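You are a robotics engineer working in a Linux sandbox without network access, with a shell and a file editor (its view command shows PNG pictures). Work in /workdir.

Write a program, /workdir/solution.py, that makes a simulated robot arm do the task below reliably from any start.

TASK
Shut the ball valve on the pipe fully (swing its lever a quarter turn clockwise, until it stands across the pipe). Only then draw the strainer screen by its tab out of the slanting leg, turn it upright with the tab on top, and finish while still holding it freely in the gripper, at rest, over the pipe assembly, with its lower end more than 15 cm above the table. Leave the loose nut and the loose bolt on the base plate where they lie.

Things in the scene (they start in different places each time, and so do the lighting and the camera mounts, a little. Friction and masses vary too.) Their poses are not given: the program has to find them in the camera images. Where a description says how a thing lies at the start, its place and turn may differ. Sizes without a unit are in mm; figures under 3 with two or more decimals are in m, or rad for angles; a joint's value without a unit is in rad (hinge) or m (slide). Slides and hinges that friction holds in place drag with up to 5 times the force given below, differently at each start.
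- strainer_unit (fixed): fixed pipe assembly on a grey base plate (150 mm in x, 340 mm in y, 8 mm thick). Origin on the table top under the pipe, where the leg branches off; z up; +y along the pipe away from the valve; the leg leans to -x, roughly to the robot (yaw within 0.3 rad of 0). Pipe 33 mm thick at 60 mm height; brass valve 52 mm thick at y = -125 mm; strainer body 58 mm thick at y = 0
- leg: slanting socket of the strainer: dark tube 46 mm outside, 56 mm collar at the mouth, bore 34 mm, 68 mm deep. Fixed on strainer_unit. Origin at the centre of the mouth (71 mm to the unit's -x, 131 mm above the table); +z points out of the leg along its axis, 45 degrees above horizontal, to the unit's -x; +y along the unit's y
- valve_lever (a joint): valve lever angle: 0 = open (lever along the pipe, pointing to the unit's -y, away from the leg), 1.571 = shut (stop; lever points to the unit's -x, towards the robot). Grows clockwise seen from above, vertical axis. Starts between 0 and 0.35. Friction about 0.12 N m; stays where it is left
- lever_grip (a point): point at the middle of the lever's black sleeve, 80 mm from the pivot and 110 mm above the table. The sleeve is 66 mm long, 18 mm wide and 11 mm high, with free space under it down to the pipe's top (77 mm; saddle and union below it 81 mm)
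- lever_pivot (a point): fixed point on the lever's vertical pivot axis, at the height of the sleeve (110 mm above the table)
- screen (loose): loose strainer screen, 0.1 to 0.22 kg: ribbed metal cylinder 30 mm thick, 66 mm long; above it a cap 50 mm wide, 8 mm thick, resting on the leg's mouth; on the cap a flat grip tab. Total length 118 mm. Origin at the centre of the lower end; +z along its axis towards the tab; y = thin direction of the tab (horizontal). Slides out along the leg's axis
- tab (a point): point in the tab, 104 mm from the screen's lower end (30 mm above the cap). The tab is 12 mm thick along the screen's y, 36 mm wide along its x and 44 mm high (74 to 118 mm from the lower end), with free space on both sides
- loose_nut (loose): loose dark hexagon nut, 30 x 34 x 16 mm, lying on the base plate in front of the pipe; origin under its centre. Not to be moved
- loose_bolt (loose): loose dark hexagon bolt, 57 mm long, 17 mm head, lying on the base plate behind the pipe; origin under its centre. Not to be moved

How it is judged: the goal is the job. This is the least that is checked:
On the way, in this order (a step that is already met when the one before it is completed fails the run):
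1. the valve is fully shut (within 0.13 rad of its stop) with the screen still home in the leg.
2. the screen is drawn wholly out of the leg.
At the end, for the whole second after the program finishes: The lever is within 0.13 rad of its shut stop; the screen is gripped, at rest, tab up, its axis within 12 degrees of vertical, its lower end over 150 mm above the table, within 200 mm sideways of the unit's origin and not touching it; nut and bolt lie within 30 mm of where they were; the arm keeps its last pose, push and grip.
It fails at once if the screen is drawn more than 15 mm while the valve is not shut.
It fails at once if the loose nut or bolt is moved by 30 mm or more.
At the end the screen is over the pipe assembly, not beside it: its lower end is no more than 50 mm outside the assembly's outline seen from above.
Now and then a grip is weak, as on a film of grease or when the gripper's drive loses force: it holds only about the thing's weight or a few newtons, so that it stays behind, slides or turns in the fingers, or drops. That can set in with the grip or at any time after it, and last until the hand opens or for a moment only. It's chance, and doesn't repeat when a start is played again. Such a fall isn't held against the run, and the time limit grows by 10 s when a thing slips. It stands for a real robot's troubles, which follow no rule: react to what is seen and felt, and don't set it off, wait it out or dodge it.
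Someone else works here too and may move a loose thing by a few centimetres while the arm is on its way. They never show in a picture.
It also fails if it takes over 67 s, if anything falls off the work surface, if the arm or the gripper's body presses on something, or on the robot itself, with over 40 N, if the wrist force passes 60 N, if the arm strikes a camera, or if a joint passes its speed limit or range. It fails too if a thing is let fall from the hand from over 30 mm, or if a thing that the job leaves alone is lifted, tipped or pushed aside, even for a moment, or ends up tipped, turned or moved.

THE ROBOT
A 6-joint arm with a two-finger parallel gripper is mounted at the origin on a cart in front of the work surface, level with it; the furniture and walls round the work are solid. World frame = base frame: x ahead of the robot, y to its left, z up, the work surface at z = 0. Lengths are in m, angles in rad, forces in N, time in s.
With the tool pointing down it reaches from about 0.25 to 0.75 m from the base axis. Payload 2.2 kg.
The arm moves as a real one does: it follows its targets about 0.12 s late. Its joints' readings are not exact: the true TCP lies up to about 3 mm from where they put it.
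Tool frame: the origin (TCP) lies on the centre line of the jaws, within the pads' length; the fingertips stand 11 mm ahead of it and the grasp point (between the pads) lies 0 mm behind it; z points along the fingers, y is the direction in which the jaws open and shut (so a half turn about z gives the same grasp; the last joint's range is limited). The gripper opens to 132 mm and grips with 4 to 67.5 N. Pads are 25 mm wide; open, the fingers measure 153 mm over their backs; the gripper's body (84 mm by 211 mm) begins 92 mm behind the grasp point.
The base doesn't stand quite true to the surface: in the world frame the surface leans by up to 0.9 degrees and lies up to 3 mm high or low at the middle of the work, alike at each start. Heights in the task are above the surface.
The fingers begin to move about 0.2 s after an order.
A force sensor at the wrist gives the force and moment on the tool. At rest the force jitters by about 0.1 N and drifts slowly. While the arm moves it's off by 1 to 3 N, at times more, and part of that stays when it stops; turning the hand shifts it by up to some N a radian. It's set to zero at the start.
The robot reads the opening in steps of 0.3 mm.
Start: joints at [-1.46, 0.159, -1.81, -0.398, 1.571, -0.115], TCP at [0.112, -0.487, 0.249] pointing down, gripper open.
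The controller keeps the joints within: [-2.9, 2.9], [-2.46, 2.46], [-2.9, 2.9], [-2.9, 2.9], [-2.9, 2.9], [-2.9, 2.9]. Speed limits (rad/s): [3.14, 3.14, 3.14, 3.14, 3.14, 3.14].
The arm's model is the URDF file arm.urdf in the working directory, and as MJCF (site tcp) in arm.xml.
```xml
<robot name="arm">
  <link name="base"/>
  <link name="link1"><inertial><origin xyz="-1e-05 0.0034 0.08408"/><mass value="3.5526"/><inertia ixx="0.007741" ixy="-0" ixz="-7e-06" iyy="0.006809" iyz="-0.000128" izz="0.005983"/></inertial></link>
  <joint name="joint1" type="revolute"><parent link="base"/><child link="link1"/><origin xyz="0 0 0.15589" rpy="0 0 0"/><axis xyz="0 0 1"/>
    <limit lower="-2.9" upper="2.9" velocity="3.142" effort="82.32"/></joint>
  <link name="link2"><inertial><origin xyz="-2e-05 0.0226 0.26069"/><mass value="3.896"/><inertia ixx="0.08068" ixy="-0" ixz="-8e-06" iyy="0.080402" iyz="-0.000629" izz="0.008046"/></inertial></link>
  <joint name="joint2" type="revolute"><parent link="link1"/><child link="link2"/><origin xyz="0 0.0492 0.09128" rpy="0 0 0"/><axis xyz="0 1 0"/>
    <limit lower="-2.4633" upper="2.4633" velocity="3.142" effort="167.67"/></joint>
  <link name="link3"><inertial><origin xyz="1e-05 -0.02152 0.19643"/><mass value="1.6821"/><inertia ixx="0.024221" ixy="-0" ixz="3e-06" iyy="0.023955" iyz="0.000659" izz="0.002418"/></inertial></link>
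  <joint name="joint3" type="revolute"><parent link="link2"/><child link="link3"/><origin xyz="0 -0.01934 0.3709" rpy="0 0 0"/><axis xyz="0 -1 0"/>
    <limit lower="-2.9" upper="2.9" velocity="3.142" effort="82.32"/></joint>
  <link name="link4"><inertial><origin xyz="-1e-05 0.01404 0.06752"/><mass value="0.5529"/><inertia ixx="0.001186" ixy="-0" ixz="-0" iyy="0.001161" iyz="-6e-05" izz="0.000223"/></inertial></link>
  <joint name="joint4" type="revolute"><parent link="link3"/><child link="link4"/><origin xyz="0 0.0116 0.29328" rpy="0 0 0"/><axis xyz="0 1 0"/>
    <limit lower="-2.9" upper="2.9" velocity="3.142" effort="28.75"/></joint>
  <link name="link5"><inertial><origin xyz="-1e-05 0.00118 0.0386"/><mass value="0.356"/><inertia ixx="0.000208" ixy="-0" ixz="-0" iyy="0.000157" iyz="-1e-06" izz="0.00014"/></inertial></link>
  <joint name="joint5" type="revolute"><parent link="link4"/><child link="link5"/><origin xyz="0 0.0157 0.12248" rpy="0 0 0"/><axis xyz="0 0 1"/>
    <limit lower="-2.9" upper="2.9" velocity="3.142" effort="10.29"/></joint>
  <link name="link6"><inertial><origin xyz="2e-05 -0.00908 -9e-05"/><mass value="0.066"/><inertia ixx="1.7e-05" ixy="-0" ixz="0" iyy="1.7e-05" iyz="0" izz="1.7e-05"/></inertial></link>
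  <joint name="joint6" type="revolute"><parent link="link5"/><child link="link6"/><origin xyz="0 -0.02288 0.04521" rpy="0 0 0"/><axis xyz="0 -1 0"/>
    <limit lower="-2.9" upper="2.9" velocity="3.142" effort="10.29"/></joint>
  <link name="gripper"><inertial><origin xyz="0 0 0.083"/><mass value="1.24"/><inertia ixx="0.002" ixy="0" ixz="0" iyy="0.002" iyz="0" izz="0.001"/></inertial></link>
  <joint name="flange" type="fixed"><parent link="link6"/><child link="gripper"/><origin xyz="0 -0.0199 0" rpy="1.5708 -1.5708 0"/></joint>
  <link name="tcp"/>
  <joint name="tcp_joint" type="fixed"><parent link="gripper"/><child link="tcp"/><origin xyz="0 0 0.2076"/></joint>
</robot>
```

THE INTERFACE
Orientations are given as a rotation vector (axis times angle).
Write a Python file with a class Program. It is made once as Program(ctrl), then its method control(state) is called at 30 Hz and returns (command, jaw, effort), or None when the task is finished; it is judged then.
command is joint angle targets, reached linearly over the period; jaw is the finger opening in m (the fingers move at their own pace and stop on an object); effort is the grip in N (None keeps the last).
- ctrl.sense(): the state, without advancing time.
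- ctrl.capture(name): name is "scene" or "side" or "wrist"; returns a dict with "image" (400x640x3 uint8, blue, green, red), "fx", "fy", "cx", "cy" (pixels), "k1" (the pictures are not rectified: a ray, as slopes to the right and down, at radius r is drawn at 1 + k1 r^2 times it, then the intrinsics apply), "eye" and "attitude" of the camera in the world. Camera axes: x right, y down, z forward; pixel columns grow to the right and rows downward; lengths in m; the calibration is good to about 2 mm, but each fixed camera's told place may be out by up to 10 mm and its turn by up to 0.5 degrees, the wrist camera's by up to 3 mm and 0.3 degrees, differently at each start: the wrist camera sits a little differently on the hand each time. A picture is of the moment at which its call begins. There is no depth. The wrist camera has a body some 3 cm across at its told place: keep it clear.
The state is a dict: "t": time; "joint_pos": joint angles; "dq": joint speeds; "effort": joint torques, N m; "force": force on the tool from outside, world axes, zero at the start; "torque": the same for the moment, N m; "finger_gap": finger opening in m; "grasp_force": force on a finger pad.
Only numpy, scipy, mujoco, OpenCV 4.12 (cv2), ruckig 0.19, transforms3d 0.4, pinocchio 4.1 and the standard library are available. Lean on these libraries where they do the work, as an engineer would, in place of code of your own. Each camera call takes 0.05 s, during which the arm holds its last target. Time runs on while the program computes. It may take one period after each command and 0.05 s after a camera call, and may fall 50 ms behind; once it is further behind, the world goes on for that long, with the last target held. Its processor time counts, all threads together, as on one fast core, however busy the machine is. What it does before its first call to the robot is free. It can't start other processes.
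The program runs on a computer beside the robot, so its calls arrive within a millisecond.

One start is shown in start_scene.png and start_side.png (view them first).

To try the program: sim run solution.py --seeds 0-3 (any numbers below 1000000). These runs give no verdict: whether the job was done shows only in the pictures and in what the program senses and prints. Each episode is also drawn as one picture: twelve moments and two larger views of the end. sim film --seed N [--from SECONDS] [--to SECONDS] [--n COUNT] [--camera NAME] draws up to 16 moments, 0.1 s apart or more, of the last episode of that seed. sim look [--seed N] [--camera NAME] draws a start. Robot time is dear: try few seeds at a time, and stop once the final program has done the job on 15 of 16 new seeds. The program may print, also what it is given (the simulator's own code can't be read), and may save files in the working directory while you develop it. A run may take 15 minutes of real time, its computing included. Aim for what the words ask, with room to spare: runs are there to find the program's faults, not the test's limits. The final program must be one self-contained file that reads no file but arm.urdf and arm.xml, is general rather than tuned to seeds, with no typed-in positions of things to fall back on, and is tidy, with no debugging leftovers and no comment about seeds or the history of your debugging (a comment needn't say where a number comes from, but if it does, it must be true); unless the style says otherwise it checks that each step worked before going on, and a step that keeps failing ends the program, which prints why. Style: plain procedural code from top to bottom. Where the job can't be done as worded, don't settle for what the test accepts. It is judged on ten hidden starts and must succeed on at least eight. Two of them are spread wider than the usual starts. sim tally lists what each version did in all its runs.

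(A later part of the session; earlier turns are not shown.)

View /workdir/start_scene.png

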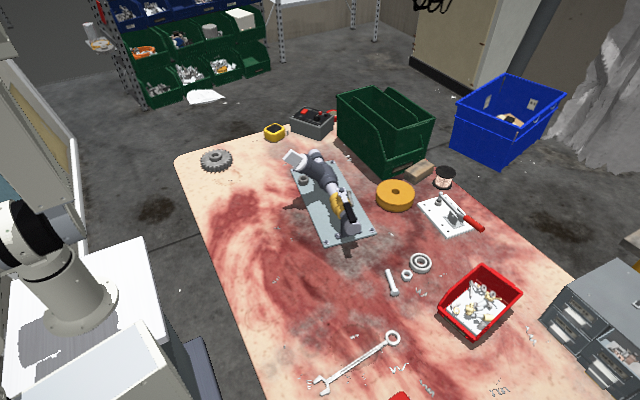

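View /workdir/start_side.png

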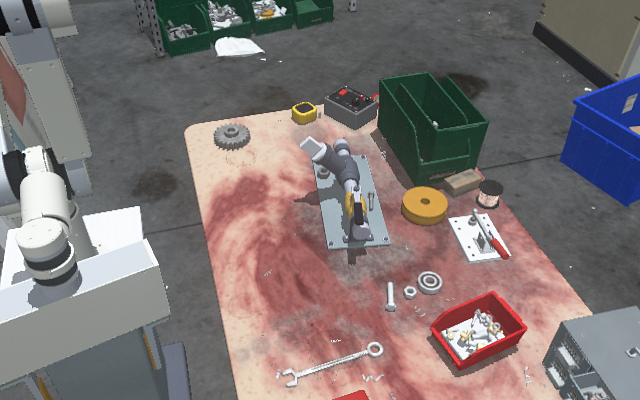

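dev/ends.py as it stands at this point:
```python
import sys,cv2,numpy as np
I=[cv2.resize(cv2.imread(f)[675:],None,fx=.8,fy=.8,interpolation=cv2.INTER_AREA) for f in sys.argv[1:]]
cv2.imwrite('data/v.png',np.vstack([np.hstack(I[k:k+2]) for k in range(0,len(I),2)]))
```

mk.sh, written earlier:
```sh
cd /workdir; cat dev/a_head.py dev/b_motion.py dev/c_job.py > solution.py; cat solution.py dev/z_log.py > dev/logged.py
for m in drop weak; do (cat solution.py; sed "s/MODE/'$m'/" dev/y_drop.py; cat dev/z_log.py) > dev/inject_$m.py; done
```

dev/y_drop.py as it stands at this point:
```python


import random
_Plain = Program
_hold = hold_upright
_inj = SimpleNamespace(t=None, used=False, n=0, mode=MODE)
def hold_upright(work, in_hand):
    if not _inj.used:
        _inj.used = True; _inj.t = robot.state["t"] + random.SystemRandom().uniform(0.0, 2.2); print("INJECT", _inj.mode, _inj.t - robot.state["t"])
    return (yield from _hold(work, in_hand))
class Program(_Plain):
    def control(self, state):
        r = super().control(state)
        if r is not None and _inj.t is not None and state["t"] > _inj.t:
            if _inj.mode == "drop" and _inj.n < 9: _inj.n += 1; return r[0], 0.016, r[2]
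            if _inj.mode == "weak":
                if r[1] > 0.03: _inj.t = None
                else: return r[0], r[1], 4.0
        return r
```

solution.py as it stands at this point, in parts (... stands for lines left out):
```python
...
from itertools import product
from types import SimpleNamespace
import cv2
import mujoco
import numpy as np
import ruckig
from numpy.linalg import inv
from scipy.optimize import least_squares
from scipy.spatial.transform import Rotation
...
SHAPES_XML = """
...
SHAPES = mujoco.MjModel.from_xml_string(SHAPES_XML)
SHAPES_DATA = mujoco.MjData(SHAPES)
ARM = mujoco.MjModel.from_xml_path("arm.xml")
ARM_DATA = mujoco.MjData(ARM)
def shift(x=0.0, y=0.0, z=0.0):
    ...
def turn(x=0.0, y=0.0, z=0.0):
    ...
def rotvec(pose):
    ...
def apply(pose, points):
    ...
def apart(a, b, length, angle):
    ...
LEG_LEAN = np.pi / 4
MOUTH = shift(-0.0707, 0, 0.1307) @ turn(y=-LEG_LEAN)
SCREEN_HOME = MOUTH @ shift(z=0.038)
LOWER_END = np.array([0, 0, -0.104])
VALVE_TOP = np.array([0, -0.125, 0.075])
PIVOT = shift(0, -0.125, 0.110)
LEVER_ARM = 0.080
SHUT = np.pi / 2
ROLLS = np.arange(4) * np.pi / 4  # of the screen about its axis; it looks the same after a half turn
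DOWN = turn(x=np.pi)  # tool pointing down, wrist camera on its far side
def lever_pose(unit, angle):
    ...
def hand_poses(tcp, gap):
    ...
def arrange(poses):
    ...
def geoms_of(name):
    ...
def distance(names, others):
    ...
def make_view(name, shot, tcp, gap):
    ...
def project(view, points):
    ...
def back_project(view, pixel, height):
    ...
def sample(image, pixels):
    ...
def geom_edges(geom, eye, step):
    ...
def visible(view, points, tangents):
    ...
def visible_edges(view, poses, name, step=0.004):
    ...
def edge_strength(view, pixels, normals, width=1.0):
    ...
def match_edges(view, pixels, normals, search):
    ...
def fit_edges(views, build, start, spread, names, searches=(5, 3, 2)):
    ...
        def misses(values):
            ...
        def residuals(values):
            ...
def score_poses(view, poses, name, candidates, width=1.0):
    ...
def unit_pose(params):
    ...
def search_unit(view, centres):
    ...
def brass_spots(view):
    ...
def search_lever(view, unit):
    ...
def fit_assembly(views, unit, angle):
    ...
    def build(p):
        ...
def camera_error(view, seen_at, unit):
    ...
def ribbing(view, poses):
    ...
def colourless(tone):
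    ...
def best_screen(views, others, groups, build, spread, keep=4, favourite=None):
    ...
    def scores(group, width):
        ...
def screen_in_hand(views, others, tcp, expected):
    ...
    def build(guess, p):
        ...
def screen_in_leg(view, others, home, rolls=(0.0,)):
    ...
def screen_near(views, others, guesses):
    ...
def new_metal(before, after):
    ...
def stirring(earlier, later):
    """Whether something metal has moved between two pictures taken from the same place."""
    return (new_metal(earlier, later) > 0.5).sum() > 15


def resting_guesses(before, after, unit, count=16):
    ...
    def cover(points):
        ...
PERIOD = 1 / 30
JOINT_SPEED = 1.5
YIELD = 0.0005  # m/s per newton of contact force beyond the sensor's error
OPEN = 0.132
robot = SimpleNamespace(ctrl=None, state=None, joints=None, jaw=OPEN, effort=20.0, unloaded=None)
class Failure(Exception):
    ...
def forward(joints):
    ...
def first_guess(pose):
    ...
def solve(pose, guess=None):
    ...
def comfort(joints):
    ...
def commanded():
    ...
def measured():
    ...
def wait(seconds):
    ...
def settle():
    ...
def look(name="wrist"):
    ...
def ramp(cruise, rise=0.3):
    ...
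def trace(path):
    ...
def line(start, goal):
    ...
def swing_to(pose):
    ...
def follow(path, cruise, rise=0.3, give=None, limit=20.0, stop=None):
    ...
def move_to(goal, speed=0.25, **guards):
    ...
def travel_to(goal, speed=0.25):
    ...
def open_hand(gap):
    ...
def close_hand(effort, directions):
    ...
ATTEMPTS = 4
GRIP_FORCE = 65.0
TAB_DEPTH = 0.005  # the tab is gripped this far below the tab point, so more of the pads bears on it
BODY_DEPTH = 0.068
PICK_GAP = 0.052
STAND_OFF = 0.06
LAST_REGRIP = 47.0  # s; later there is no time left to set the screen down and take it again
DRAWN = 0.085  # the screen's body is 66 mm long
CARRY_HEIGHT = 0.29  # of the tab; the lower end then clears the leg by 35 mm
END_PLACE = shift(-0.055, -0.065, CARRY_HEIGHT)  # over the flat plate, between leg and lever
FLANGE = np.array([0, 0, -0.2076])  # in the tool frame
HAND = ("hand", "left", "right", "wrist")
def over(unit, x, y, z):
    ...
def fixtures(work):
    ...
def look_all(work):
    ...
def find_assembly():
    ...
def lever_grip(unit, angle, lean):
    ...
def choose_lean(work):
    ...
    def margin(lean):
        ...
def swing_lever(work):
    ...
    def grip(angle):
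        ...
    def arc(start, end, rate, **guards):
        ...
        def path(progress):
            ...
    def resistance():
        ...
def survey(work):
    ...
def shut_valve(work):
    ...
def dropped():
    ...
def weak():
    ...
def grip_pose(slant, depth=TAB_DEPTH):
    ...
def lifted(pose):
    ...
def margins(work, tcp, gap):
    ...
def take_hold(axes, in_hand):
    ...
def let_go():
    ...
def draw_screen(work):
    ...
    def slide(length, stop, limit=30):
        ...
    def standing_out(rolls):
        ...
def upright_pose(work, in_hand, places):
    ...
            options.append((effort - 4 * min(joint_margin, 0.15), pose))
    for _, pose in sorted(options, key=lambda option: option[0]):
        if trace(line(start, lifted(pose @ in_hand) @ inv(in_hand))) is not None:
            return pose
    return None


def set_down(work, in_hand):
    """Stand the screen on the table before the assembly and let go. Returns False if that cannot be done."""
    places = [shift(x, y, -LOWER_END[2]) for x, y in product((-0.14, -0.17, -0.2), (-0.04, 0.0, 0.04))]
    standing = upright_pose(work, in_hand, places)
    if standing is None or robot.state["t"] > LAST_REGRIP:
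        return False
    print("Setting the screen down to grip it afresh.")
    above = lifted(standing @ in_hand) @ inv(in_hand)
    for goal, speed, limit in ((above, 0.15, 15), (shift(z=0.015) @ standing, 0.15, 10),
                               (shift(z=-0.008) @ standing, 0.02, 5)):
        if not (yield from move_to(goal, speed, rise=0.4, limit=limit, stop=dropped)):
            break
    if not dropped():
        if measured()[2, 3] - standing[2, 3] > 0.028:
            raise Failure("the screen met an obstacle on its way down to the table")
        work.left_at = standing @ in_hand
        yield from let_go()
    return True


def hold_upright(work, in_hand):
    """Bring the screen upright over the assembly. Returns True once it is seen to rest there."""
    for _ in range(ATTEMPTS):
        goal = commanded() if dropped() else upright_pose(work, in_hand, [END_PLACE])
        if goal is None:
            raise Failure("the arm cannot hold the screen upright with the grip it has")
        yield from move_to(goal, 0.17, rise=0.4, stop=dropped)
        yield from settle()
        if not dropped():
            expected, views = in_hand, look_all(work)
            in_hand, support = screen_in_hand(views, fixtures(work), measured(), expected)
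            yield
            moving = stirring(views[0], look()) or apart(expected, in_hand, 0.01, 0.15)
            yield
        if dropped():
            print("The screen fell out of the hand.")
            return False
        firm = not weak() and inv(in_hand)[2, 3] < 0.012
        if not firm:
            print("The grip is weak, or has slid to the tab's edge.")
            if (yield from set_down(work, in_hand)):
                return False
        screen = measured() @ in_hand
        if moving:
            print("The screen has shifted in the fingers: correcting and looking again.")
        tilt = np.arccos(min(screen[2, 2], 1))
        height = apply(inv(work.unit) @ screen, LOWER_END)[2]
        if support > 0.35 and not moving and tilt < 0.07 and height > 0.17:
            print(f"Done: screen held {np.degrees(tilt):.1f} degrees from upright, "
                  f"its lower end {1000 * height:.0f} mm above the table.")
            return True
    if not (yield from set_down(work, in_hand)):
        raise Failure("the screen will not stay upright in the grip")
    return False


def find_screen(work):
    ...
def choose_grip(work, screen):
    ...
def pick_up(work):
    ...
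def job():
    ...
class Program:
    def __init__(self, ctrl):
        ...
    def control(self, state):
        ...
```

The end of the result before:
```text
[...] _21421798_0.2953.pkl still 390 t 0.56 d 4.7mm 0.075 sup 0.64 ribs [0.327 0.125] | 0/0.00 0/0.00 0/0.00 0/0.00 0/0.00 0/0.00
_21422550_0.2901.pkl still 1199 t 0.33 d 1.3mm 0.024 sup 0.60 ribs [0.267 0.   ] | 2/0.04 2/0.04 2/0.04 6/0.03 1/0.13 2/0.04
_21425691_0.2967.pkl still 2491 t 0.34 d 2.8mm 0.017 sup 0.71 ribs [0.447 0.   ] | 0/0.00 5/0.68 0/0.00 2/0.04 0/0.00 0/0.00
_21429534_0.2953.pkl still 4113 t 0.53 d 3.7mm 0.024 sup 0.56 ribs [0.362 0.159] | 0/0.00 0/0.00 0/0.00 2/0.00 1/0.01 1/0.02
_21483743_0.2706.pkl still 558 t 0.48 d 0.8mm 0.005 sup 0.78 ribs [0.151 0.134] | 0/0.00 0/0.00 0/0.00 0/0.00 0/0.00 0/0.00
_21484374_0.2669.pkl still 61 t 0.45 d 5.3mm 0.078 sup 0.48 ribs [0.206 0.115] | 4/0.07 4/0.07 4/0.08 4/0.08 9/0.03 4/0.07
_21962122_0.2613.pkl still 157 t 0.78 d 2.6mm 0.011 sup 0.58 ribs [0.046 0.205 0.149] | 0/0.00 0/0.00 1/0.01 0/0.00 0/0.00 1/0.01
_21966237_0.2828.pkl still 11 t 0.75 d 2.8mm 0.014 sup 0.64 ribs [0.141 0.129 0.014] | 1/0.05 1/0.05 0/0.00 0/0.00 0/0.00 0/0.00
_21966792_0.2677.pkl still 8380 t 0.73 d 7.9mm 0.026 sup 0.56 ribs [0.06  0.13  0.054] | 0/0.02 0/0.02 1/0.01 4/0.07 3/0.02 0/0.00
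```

```bash
cd /workdir; cat > dev/t9.py <<'E'
import sys,pickle,glob; sys.path[:0]=['dev','.']
import solution as S, numpy as np, cv2
R=[]
for f in sorted(glob.glob('data/run_*'))+glob.glob('data/old/run_21425691*'):
    W=[l for l in pickle.load(open(f,'rb'))['views'] if l['name']=='wrist'][-2:]; a,b=[S.make_view('wrist',l['shot'],l['tcp'],l['gap']) for l in W]
    print([l['t'] for l in W],(W[0]['tcp']-W[1]['tcp'])[:3,3]*1e3,a.image.mean((0,1)),b.image.mean((0,1)))
    R.append(np.hstack([a.image,b.image,np.clip(128+4*(b.image.astype(int)-a.image),0,255).astype('uint8')])[:320])
cv2.imwrite('data/v.png',np.vstack(R))
E
python3 dev/t9.py
```

View /workdir/data/v.png

```text
[24.4667, 25.0583] [-0.25604611 -0.4107767   0.09997276] [109.8226875  115.96953516 123.50694141] [109.83039844 115.97051953 123.50076953]
[25.6333, 26.1833] [0.00625103 0.01886415 0.00134578] [131.3285     139.71082031 142.65208203] [131.33178906 139.71603906 142.65600391]
[26.375, 26.9833] [ 0.80556615 -0.72451511  1.20654567] [128.45155078 135.31563281 138.7985625 ] [128.31771094 135.1285     138.59035156]
[40.95, 41.4167] [-0.12236021  0.01077566  0.60135317] [114.49895703 118.60303906 115.118375  ] [114.49627734 118.59964453 115.11858594]
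```

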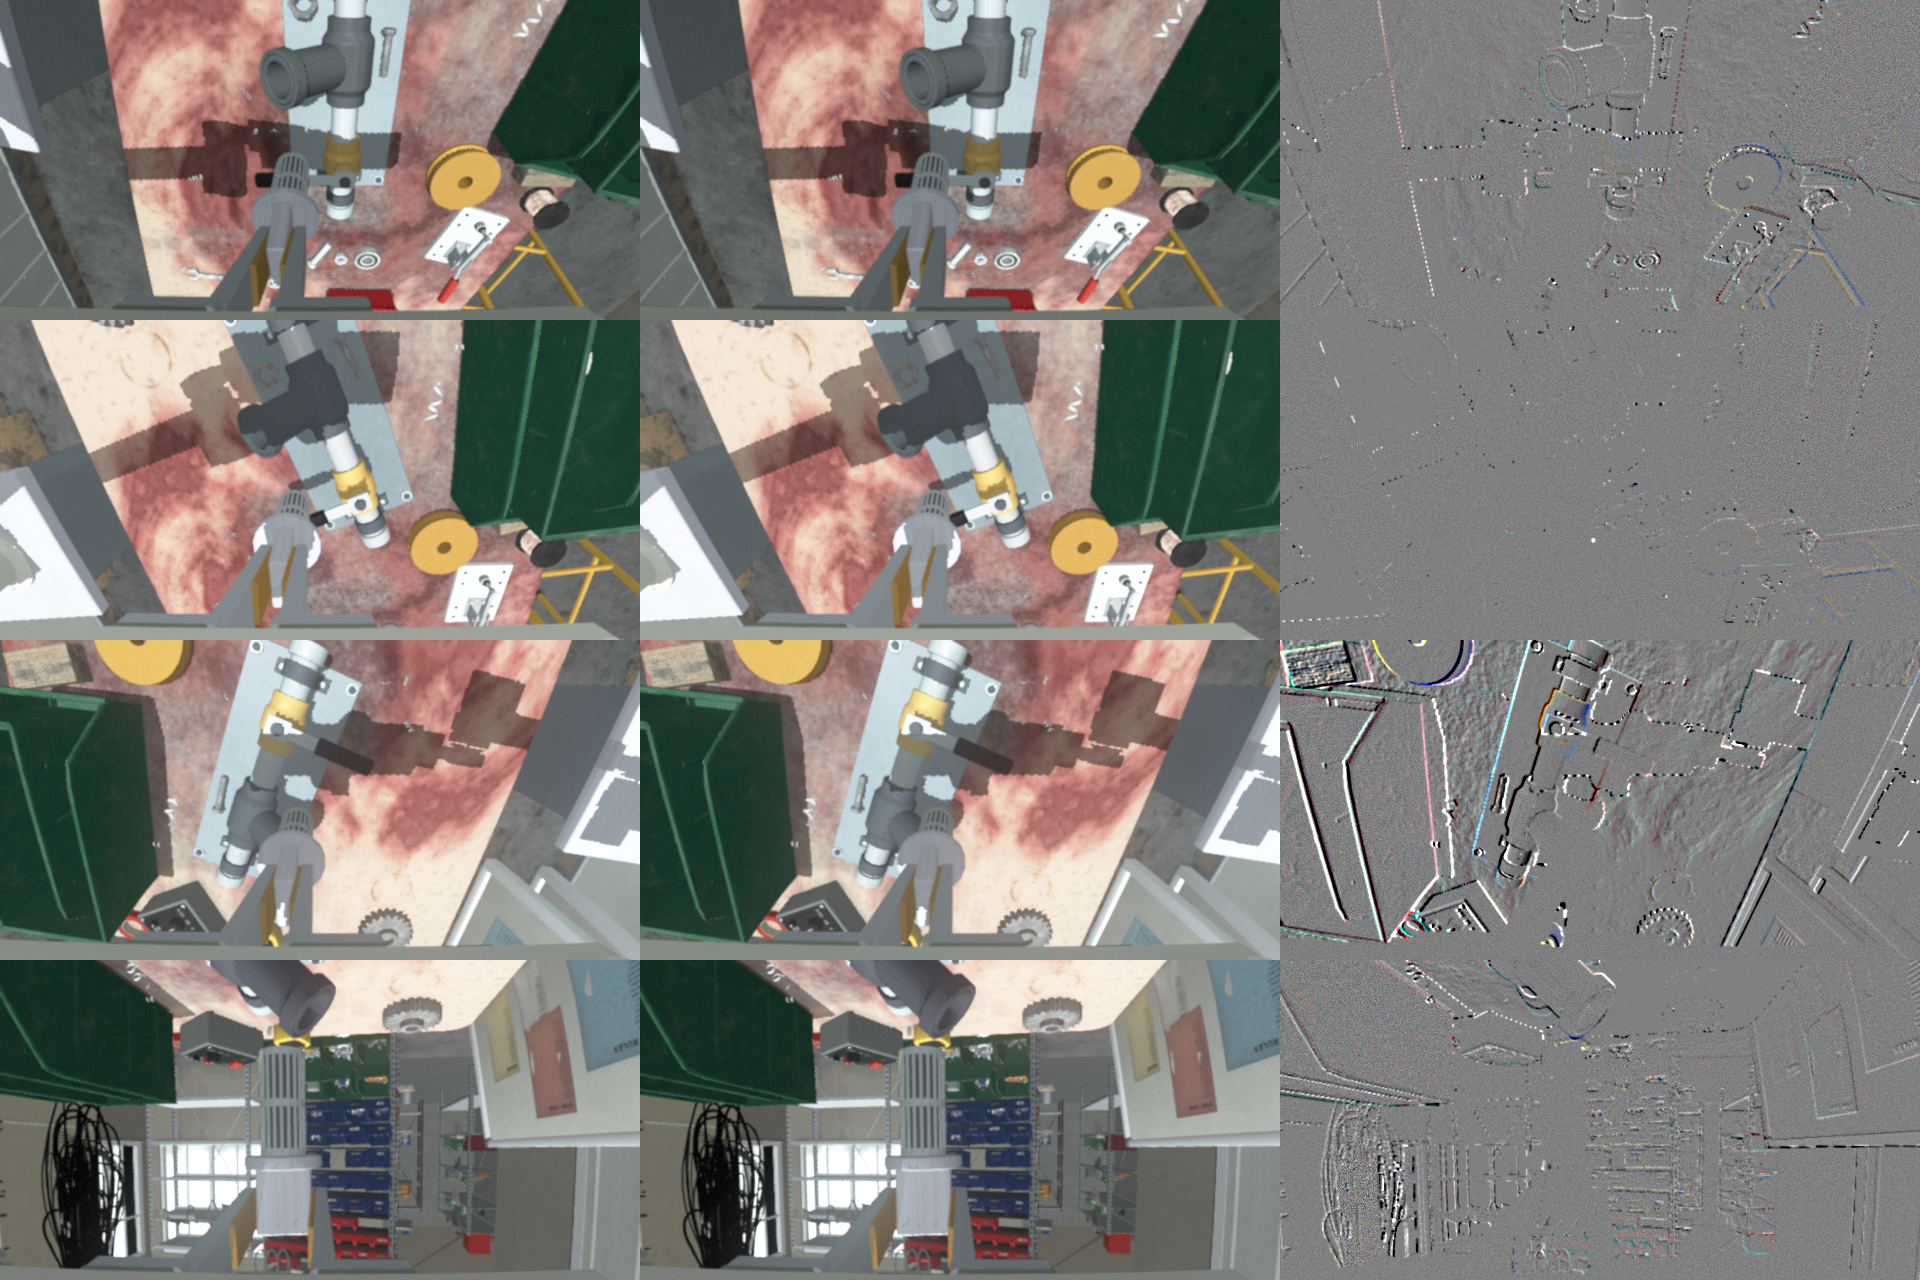

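```bash
cd /workdir; python3 - <<'E'
s=open('dev/a_head.py').read()
def rep(a,b):
    global s
    assert a in s,a
    s=s.replace(a,b)
rep('''    return (new_metal(earlier, later) > 0.5).sum() > 15
''','''    return (new_metal(earlier, later) > 0.95).sum() > 40


def slipping(earlier, later, screen):
    """Whether the held screen's edges have moved between two pictures from the wrist camera."""
    points, _ = visible_edges(earlier, {"screen": screen}, "screen")
    pixels = project(earlier, apply(screen, points))[None]
    return (np.abs(sample(later.tone, pixels) - sample(earlier.tone, pixels)).max(-1) > 0.025).mean() > 0.2
''')
open('dev/a_head.py','w').write(s)
s=open('dev/c_job.py').read()
rep('''            expected, views = in_hand, look_all(work)
            in_hand, support = screen_in_hand(views, fixtures(work), measured(), expected)
            yield
            moving = stirring(views[0], look()) or apart(expected, in_hand, 0.01, 0.15)
''','''            expected, tcp, views = in_hand, measured(), look_all(work)
            in_hand, support = screen_in_hand(views, fixtures(work), tcp, expected)
            yield
            moving = slipping(views[0], look(), tcp @ in_hand) or apart(expected, in_hand, 0.01, 0.15)
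''')
a=s.index("def set_down"); b=s.index("def hold_upright")
s=s[:a]+'''def set_down(work, in_hand):
    """Stand the screen on the table before the assembly and let go. Returns False if it is still held."""
    places = [shift(x, y, -LOWER_END[2]) for x, y in product((-0.14, -0.17, -0.2), (-0.04, 0.0, 0.04))]
    for _ in range(ATTEMPTS):
        standing = upright_pose(work, in_hand, places)
        if standing is None or robot.state["t"] > LAST_REGRIP:
            return False
        yield from move_to(lifted(standing @ in_hand) @ inv(in_hand), 0.15, rise=0.4, stop=dropped)
        yield from settle()
        if dropped():
            return True
        expected = in_hand
        in_hand, _ = screen_in_hand(look_all(work), fixtures(work), measured(), expected)
        if not apart(expected, in_hand, 0.008, 0.1):
            break
    else:
        return False
    print("Setting the screen down to grip it afresh.")
    clear = yield from move_to(shift(z=0.015) @ standing, 0.15, rise=0.4, limit=10, stop=dropped)
    if clear:
        clear = yield from move_to(shift(z=-0.025) @ standing, 0.02, limit=5, stop=dropped)
    if dropped():
        return True
    if clear or measured()[2, 3] - standing[2, 3] > 0.025:
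        yield from travel_to(lifted(commanded()))
        return False
    work.left_at = standing @ expected
    yield from let_go()
    return True


'''+s[b:]
rep('''            if (yield from set_down(work, in_hand)):
                return False
        screen = measured() @ in_hand
''','''            if (yield from set_down(work, in_hand)):
                return False
            if apart(measured(), tcp, 0.01, 0.05):
                continue
        screen = measured() @ in_hand
''')
open('dev/c_job.py','w').write(s)
E
sh dev/mk.sh; awk 'length>120' solution.py; cat > dev/t9.py <<'E'
import sys,pickle,glob,copy; sys.path[:0]=['dev','.']
import solution as S, numpy as np, cv2
for f in sorted(glob.glob('data/run_*')+glob.glob('data/old/run_2[01]*')):
    W=[l for l in pickle.load(open(f,'rb'))['views'] if l['name']=='wrist'][-2:]; l=W[0]; tcp=l['tcp']
    if not .007<l['gap']<.04 or tcp[2,3]<.27: continue
    a,b=[S.make_view('wrist',l['shot'],l['tcp'],l['gap']) for l in W]
    sc=S.shift(*tcp[:3,3]+[0,0,.005])@S.turn(z=np.arctan2(-tcp[0,1],tcp[1,1])+(np.pi/2 if l['gap']>.022 else 0))
    p,_=S.visible_edges(a,{'screen':sc},'screen'); px=S.project(a,S.apply(sc,p))[None]
    fr=lambda t:(np.abs(S.sample(t,px)-S.sample(a.tone,px)).max(-1)>.025).mean().round(2)
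    print(f[-20:],(S.new_metal(a,b)>.95).sum(),fr(b.tone),[float(fr(np.roll(b.tone,k,0))) for k in (1,2,4,8)])
E
python3 dev/t9.py
```

```text
_20235309_0.2808.pkl 57 0.01 [0.05, 0.19, 0.36, 0.68]
_20236112_0.2630.pkl 0 0.02 [0.18, 0.38, 0.58, 0.68]
_20686194_0.2626.pkl 0 0.01 [0.2, 0.32, 0.38, 0.54]
_20689462_0.2696.pkl 34 0.02 [0.31, 0.6, 0.86, 0.95]
_20700429_0.2895.pkl 1 0.02 [0.36, 0.6, 0.73, 0.78]
_20717269_0.2643.pkl 2 0.02 [0.34, 0.48, 0.64, 0.75]
_20723743_0.2638.pkl 33 0.04 [0.39, 0.55, 0.69, 0.79]
_20724022_0.2904.pkl 0 0.03 [0.27, 0.41, 0.64, 0.77]
_20739023_0.2810.pkl 192 0.01 [0.31, 0.43, 0.58, 0.69]
_20932312_0.2626.pkl 49 0.05 [0.38, 0.51, 0.69, 0.79]
_21063447_0.2696.pkl 226 0.03 [0.15, 0.35, 0.54, 0.81]
_21166893_0.2773.pkl 48 0.0 [0.16, 0.41, 0.66, 0.67]
_21173196_0.2697.pkl 75 0.04 [0.1, 0.24, 0.42, 0.64]
_21421798_0.2953.pkl 2 0.0 [0.22, 0.41, 0.56, 0.71]
_21422550_0.2901.pkl 94 0.0 [0.35, 0.47, 0.64, 0.7]
_21425691_0.2967.pkl 126 0.01 [0.56, 0.67, 0.63, 0.73]
_21429534_0.2953.pkl 449 0.06 [0.39, 0.5, 0.63, 0.76]
_21483743_0.2706.pkl 0 0.0 [0.33, 0.6, 0.79, 0.9]
_21484374_0.2669.pkl 0 0.0 [0.18, 0.37, 0.63, 0.7]
_21962122_0.2613.pkl 0 0.01 [0.1, 0.28, 0.46, 0.62]
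_21966237_0.2828.pkl 0 0.0 [0.26, 0.46, 0.66, 0.74]
_21966792_0.2677.pkl 429 0.06 [0.18, 0.28, 0.42, 0.55]
```

```bash
cd /workdir; python3 - <<'E'
s=open('dev/y_drop.py').read()
s=s.replace('''            if _inj.mode == "weak":''','''            if _inj.mode == "turn" and _inj.n < 2: _inj.n += 1; return r[0], 0.0125, r[2]
            if _inj.mode == "weak":''').replace("uniform(0.0, 2.2)","uniform(0.0, 2.2 if _inj.mode == 'drop' else 0.4)")
open('dev/y_drop.py','w').write(s)
E
sed -i 's/drop weak/drop weak turn/' dev/mk.sh; sh dev/mk.sh; mv data/run_* data/old; sim run dev/inject_weak.py --seeds 1012; sim run dev/inject_turn.py --seeds 20-21; sim run dev/inject_drop.py --seeds 22
```

```text
seed 1012: ran (42.88 s, 3.79 s of it while the program computed)
  peaks (forces smoothed over 0.04 s; joint_speed as a share of its limit): {'wrist_N': 14.42, 'joint_speed': 0.48}
  printed:
    Valve shut: lever seen at 1.575 rad.
    INJECT weak 0.05229070695650151
    inhand 24.4583 [-0.0006  0.0024 -0.0003] [ 0.      0.0358 -0.    ] 0.5869017632241813 3.9999881386756897
    The grip is weak, or has slid to the tab's edge.
    inhand 26.825 [-0.0001  0.0002 -0.    ] [-0.      0.0265 -0.    ] 0.681592039800995 3.999953046441078
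    Setting the screen down to grip it afresh.
    inhand 40.7917 [-0.0031  0.0029  0.0001] [0.     0.0025 0.    ] 0.6921119592875318 64.9996268749237
    Done: screen held 0.5 degrees from upright, its lower end 186 mm above the table.
    data/run_22149859_0.2613.pkl
seed 1012 drawn, picture: /workdir/pics/film_48_1012.png
1 run
seed 20: ran (28.01 s, 2.76 s of it while the program computed)
  peaks (forces smoothed over 0.04 s; joint_speed as a share of its limit): {'wrist_N': 14.99, 'joint_speed': 0.48}
  printed:
    Valve shut: lever seen at 1.582 rad.
    INJECT turn 0.33872622606757474
    inhand 24.2417 [-0.0144  0.0011 -0.0154] [-0.     -0.0289  0.    ] 0.6430317848410758 64.98308658599854
    The screen has shifted in the fingers: correcting and looking again.
    inhand 25.9417 [-0.0008  0.     -0.0003] [-0.     -0.0228  0.    ] 0.6039119804400978 64.98308658599854
    Done: screen held 1.9 degrees from upright, its lower end 186 mm above the table.
    data/run_22188480_0.2817.pkl
seed 21: ran (28.28 s, 2.43 s of it while the program computed)
  peaks (forces smoothed over 0.04 s; joint_speed as a share of its limit): {'wrist_N': 27.47, 'joint_speed': 0.48}
  printed:
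    Valve shut: lever seen at 1.575 rad.
    INJECT turn 0.1987142380350555
    inhand 24.675 [-0.0136 -0.0001 -0.0146] [-0.      0.0229  0.    ] 0.7749077490774908 64.96523380279541
    The screen has shifted in the fingers: correcting and looking again.
    inhand 26.2583 [ 0.0004 -0.      0.0001] [ 0.      0.0132 -0.    ] 0.7947019867549668 64.9647581577301
    Done: screen held 0.7 degrees from upright, its lower end 186 mm above the table.
    data/run_22186732_0.2791.pkl
seed 20 drawn, picture: /workdir/pics/film_50_20.png
seed 21 drawn, picture: /workdir/pics/film_50_21.png
2 run
seed 22: ran (45.1 s, 3.72 s of it while the program computed)
  peaks (forces smoothed over 0.04 s; joint_speed as a share of its limit): {'wrist_N': 18.02, 'joint_speed': 0.48}
  printed:
    Valve shut: lever seen at 1.579 rad.
    INJECT drop 2.136742593984181
    inhand 24.2917 [-0.0128 -0.0016  0.0164] [-0.      0.0004 -0.    ] 0.3452914798206278 0.0
    The screen fell out of the hand.
    inhand 43.2667 [-0.0003  0.0019 -0.0001] [-0.0551 -0.     -0.    ] 0.7652173913043478 64.96477314521101
    Done: screen held 3.2 degrees from upright, its lower end 186 mm above the table.
    data/run_22250471_0.2685.pkl
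seed 22 drawn, picture: /workdir/pics/film_51_22.png
1 run
```

```bash
cd /workdir; sim run solution.py --seeds 2000-2007 | tee data/b1.txt | grep -v drawn; python3 dev/ends.py $(grep -o '/workdir/pics/.*png' data/b1.txt); sim tally solution.py
```

View /workdir/data/v.png

```text
seed 2000: ran (30.47 s, 2.0 s of it while the program computed)
  peaks (forces smoothed over 0.04 s; joint_speed as a share of its limit): {'wrist_N': 17.13, 'joint_speed': 0.48}
  printed:
    Valve shut: lever seen at 1.565 rad.
    The grip on the tab did not hold: letting go and trying again.
    Done: screen held 0.8 degrees from upright, its lower end 185 mm above the table.
seed 2001: ran (41.51 s, 3.46 s of it while the program computed)
  peaks (forces smoothed over 0.04 s; joint_speed as a share of its limit): {'wrist_N': 15.38, 'joint_speed': 0.48}
  printed:
    Valve shut: lever seen at 1.575 rad.
    The grip on the tab did not hold: letting go and trying again.
    The grip on the tab did not hold: letting go and trying again.
    Done: screen held 0.8 degrees from upright, its lower end 186 mm above the table.
seed 2002: ran (25.97 s, 1.95 s of it while the program computed)
  peaks (forces smoothed over 0.04 s; joint_speed as a share of its limit): {'wrist_N': 21.19, 'joint_speed': 0.48}
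  printed:
    Valve shut: lever seen at 1.578 rad.
    Done: screen held 1.3 degrees from upright, its lower end 183 mm above the table.
seed 2003: ran (27.08 s, 2.27 s of it while the program computed)
  peaks (forces smoothed over 0.04 s; joint_speed as a share of its limit): {'wrist_N': 13.03, 'joint_speed': 0.48}
  printed:
    Valve shut: lever seen at 1.577 rad.
    Done: screen held 0.9 degrees from upright, its lower end 182 mm above the table.
seed 2004: ran (26.71 s, 2.12 s of it while the program computed)
  peaks (forces smoothed over 0.04 s; joint_speed as a share of its limit): {'wrist_N': 17.59, 'joint_speed': 0.48}
  printed:
    Valve shut: lever seen at 1.575 rad.
    Done: screen held 2.0 degrees from upright, its lower end 184 mm above the table.
seed 2005: ran (26.1 s, 2.22 s of it while the program computed)
  peaks (forces smoothed over 0.04 s; joint_speed as a share of its limit): {'wrist_N': 16.45, 'joint_speed': 0.48}
  printed:
    Valve shut: lever seen at 1.576 rad.
    Done: screen held 0.9 degrees from upright, its lower end 185 mm above the table.
seed 2006: ran (25.79 s, 1.94 s of it while the program computed)
  peaks (forces smoothed over 0.04 s; joint_speed as a share of its limit): {'wrist_N': 16.45, 'joint_speed': 0.48}
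  printed:
    Valve shut: lever seen at 1.577 rad.
    Done: screen held 3.4 degrees from upright, its lower end 185 mm above the table.
seed 2007: ran (26.49 s, 2.64 s of it while the program computed)
  peaks (forces smoothed over 0.04 s; joint_speed as a share of its limit): {'wrist_N': 17.2, 'joint_speed': 0.48}
  printed:
    Valve shut: lever seen at 1.574 rad.
    Done: screen held 0.6 degrees from upright, its lower end 186 mm above the table.
8 run
versions 1-3: 7 runs
version 4, dev/logged.py: 8 runs, on seeds 2-9; peak wrist force 21 N, highest fall 0 mm, largest shift of a thing to be left alone 0 mm
version 5, dev/inject_drop.py: 2 runs, on seeds 2-3; peak wrist force 17 N, highest fall 706 mm, largest shift of a thing to be left alone 0 mm
version 6, dev/inject_weak.py: 1 runs, on seeds 4; peak wrist force 21 N, highest fall 0 mm, largest shift of a thing to be left alone 0 mm
version 7, dev/inject_drop.py: 4 runs, on seeds 10-13; peak wrist force 25 N, highest fall 134 mm, largest shift of a thing to be left alone 0 mm
version 8, dev/inject_drop.py: 4 runs, on seeds 13-16; peak wrist force 26 N, highest fall 113 mm, largest shift of a thing to be left alone 0 mm
version 9, dev/inject_weak.py: 2 runs, on seeds 17-18; peak wrist force 21 N, highest fall 0 mm, largest shift of a thing to be left alone 0 mm
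version 10, solution.py: 16 runs, on seeds 1000-1015; peak wrist force 26 N, highest fall 41 mm, largest shift of a thing to be left alone 0 mm
version 11, dev/logged.py: 3 runs, on seeds 1008,1012,1015; peak wrist force 18 N, highest fall 0 mm, largest shift of a thing to be left alone 0 mm
version 12, dev/inject_weak.py: 1 runs, on seeds 1012; peak wrist force 14 N, highest fall 0 mm, largest shift of a thing to be left alone 0 mm
version 13, dev/inject_turn.py: 2 runs, on seeds 20-21; peak wrist force 28 N, highest fall 0 mm, largest shift of a thing to be left alone 0 mm
version 14, dev/inject_drop.py: 1 runs, on seeds 22; peak wrist force 18 N, highest fall 147 mm, largest shift of a thing to be left alone 0 mm
version 15, solution.py as it stands: 8 runs, on seeds 2000-2007; peak wrist force 21 N, highest fall 2 mm, largest shift of a thing to be left alone 0 mm
```

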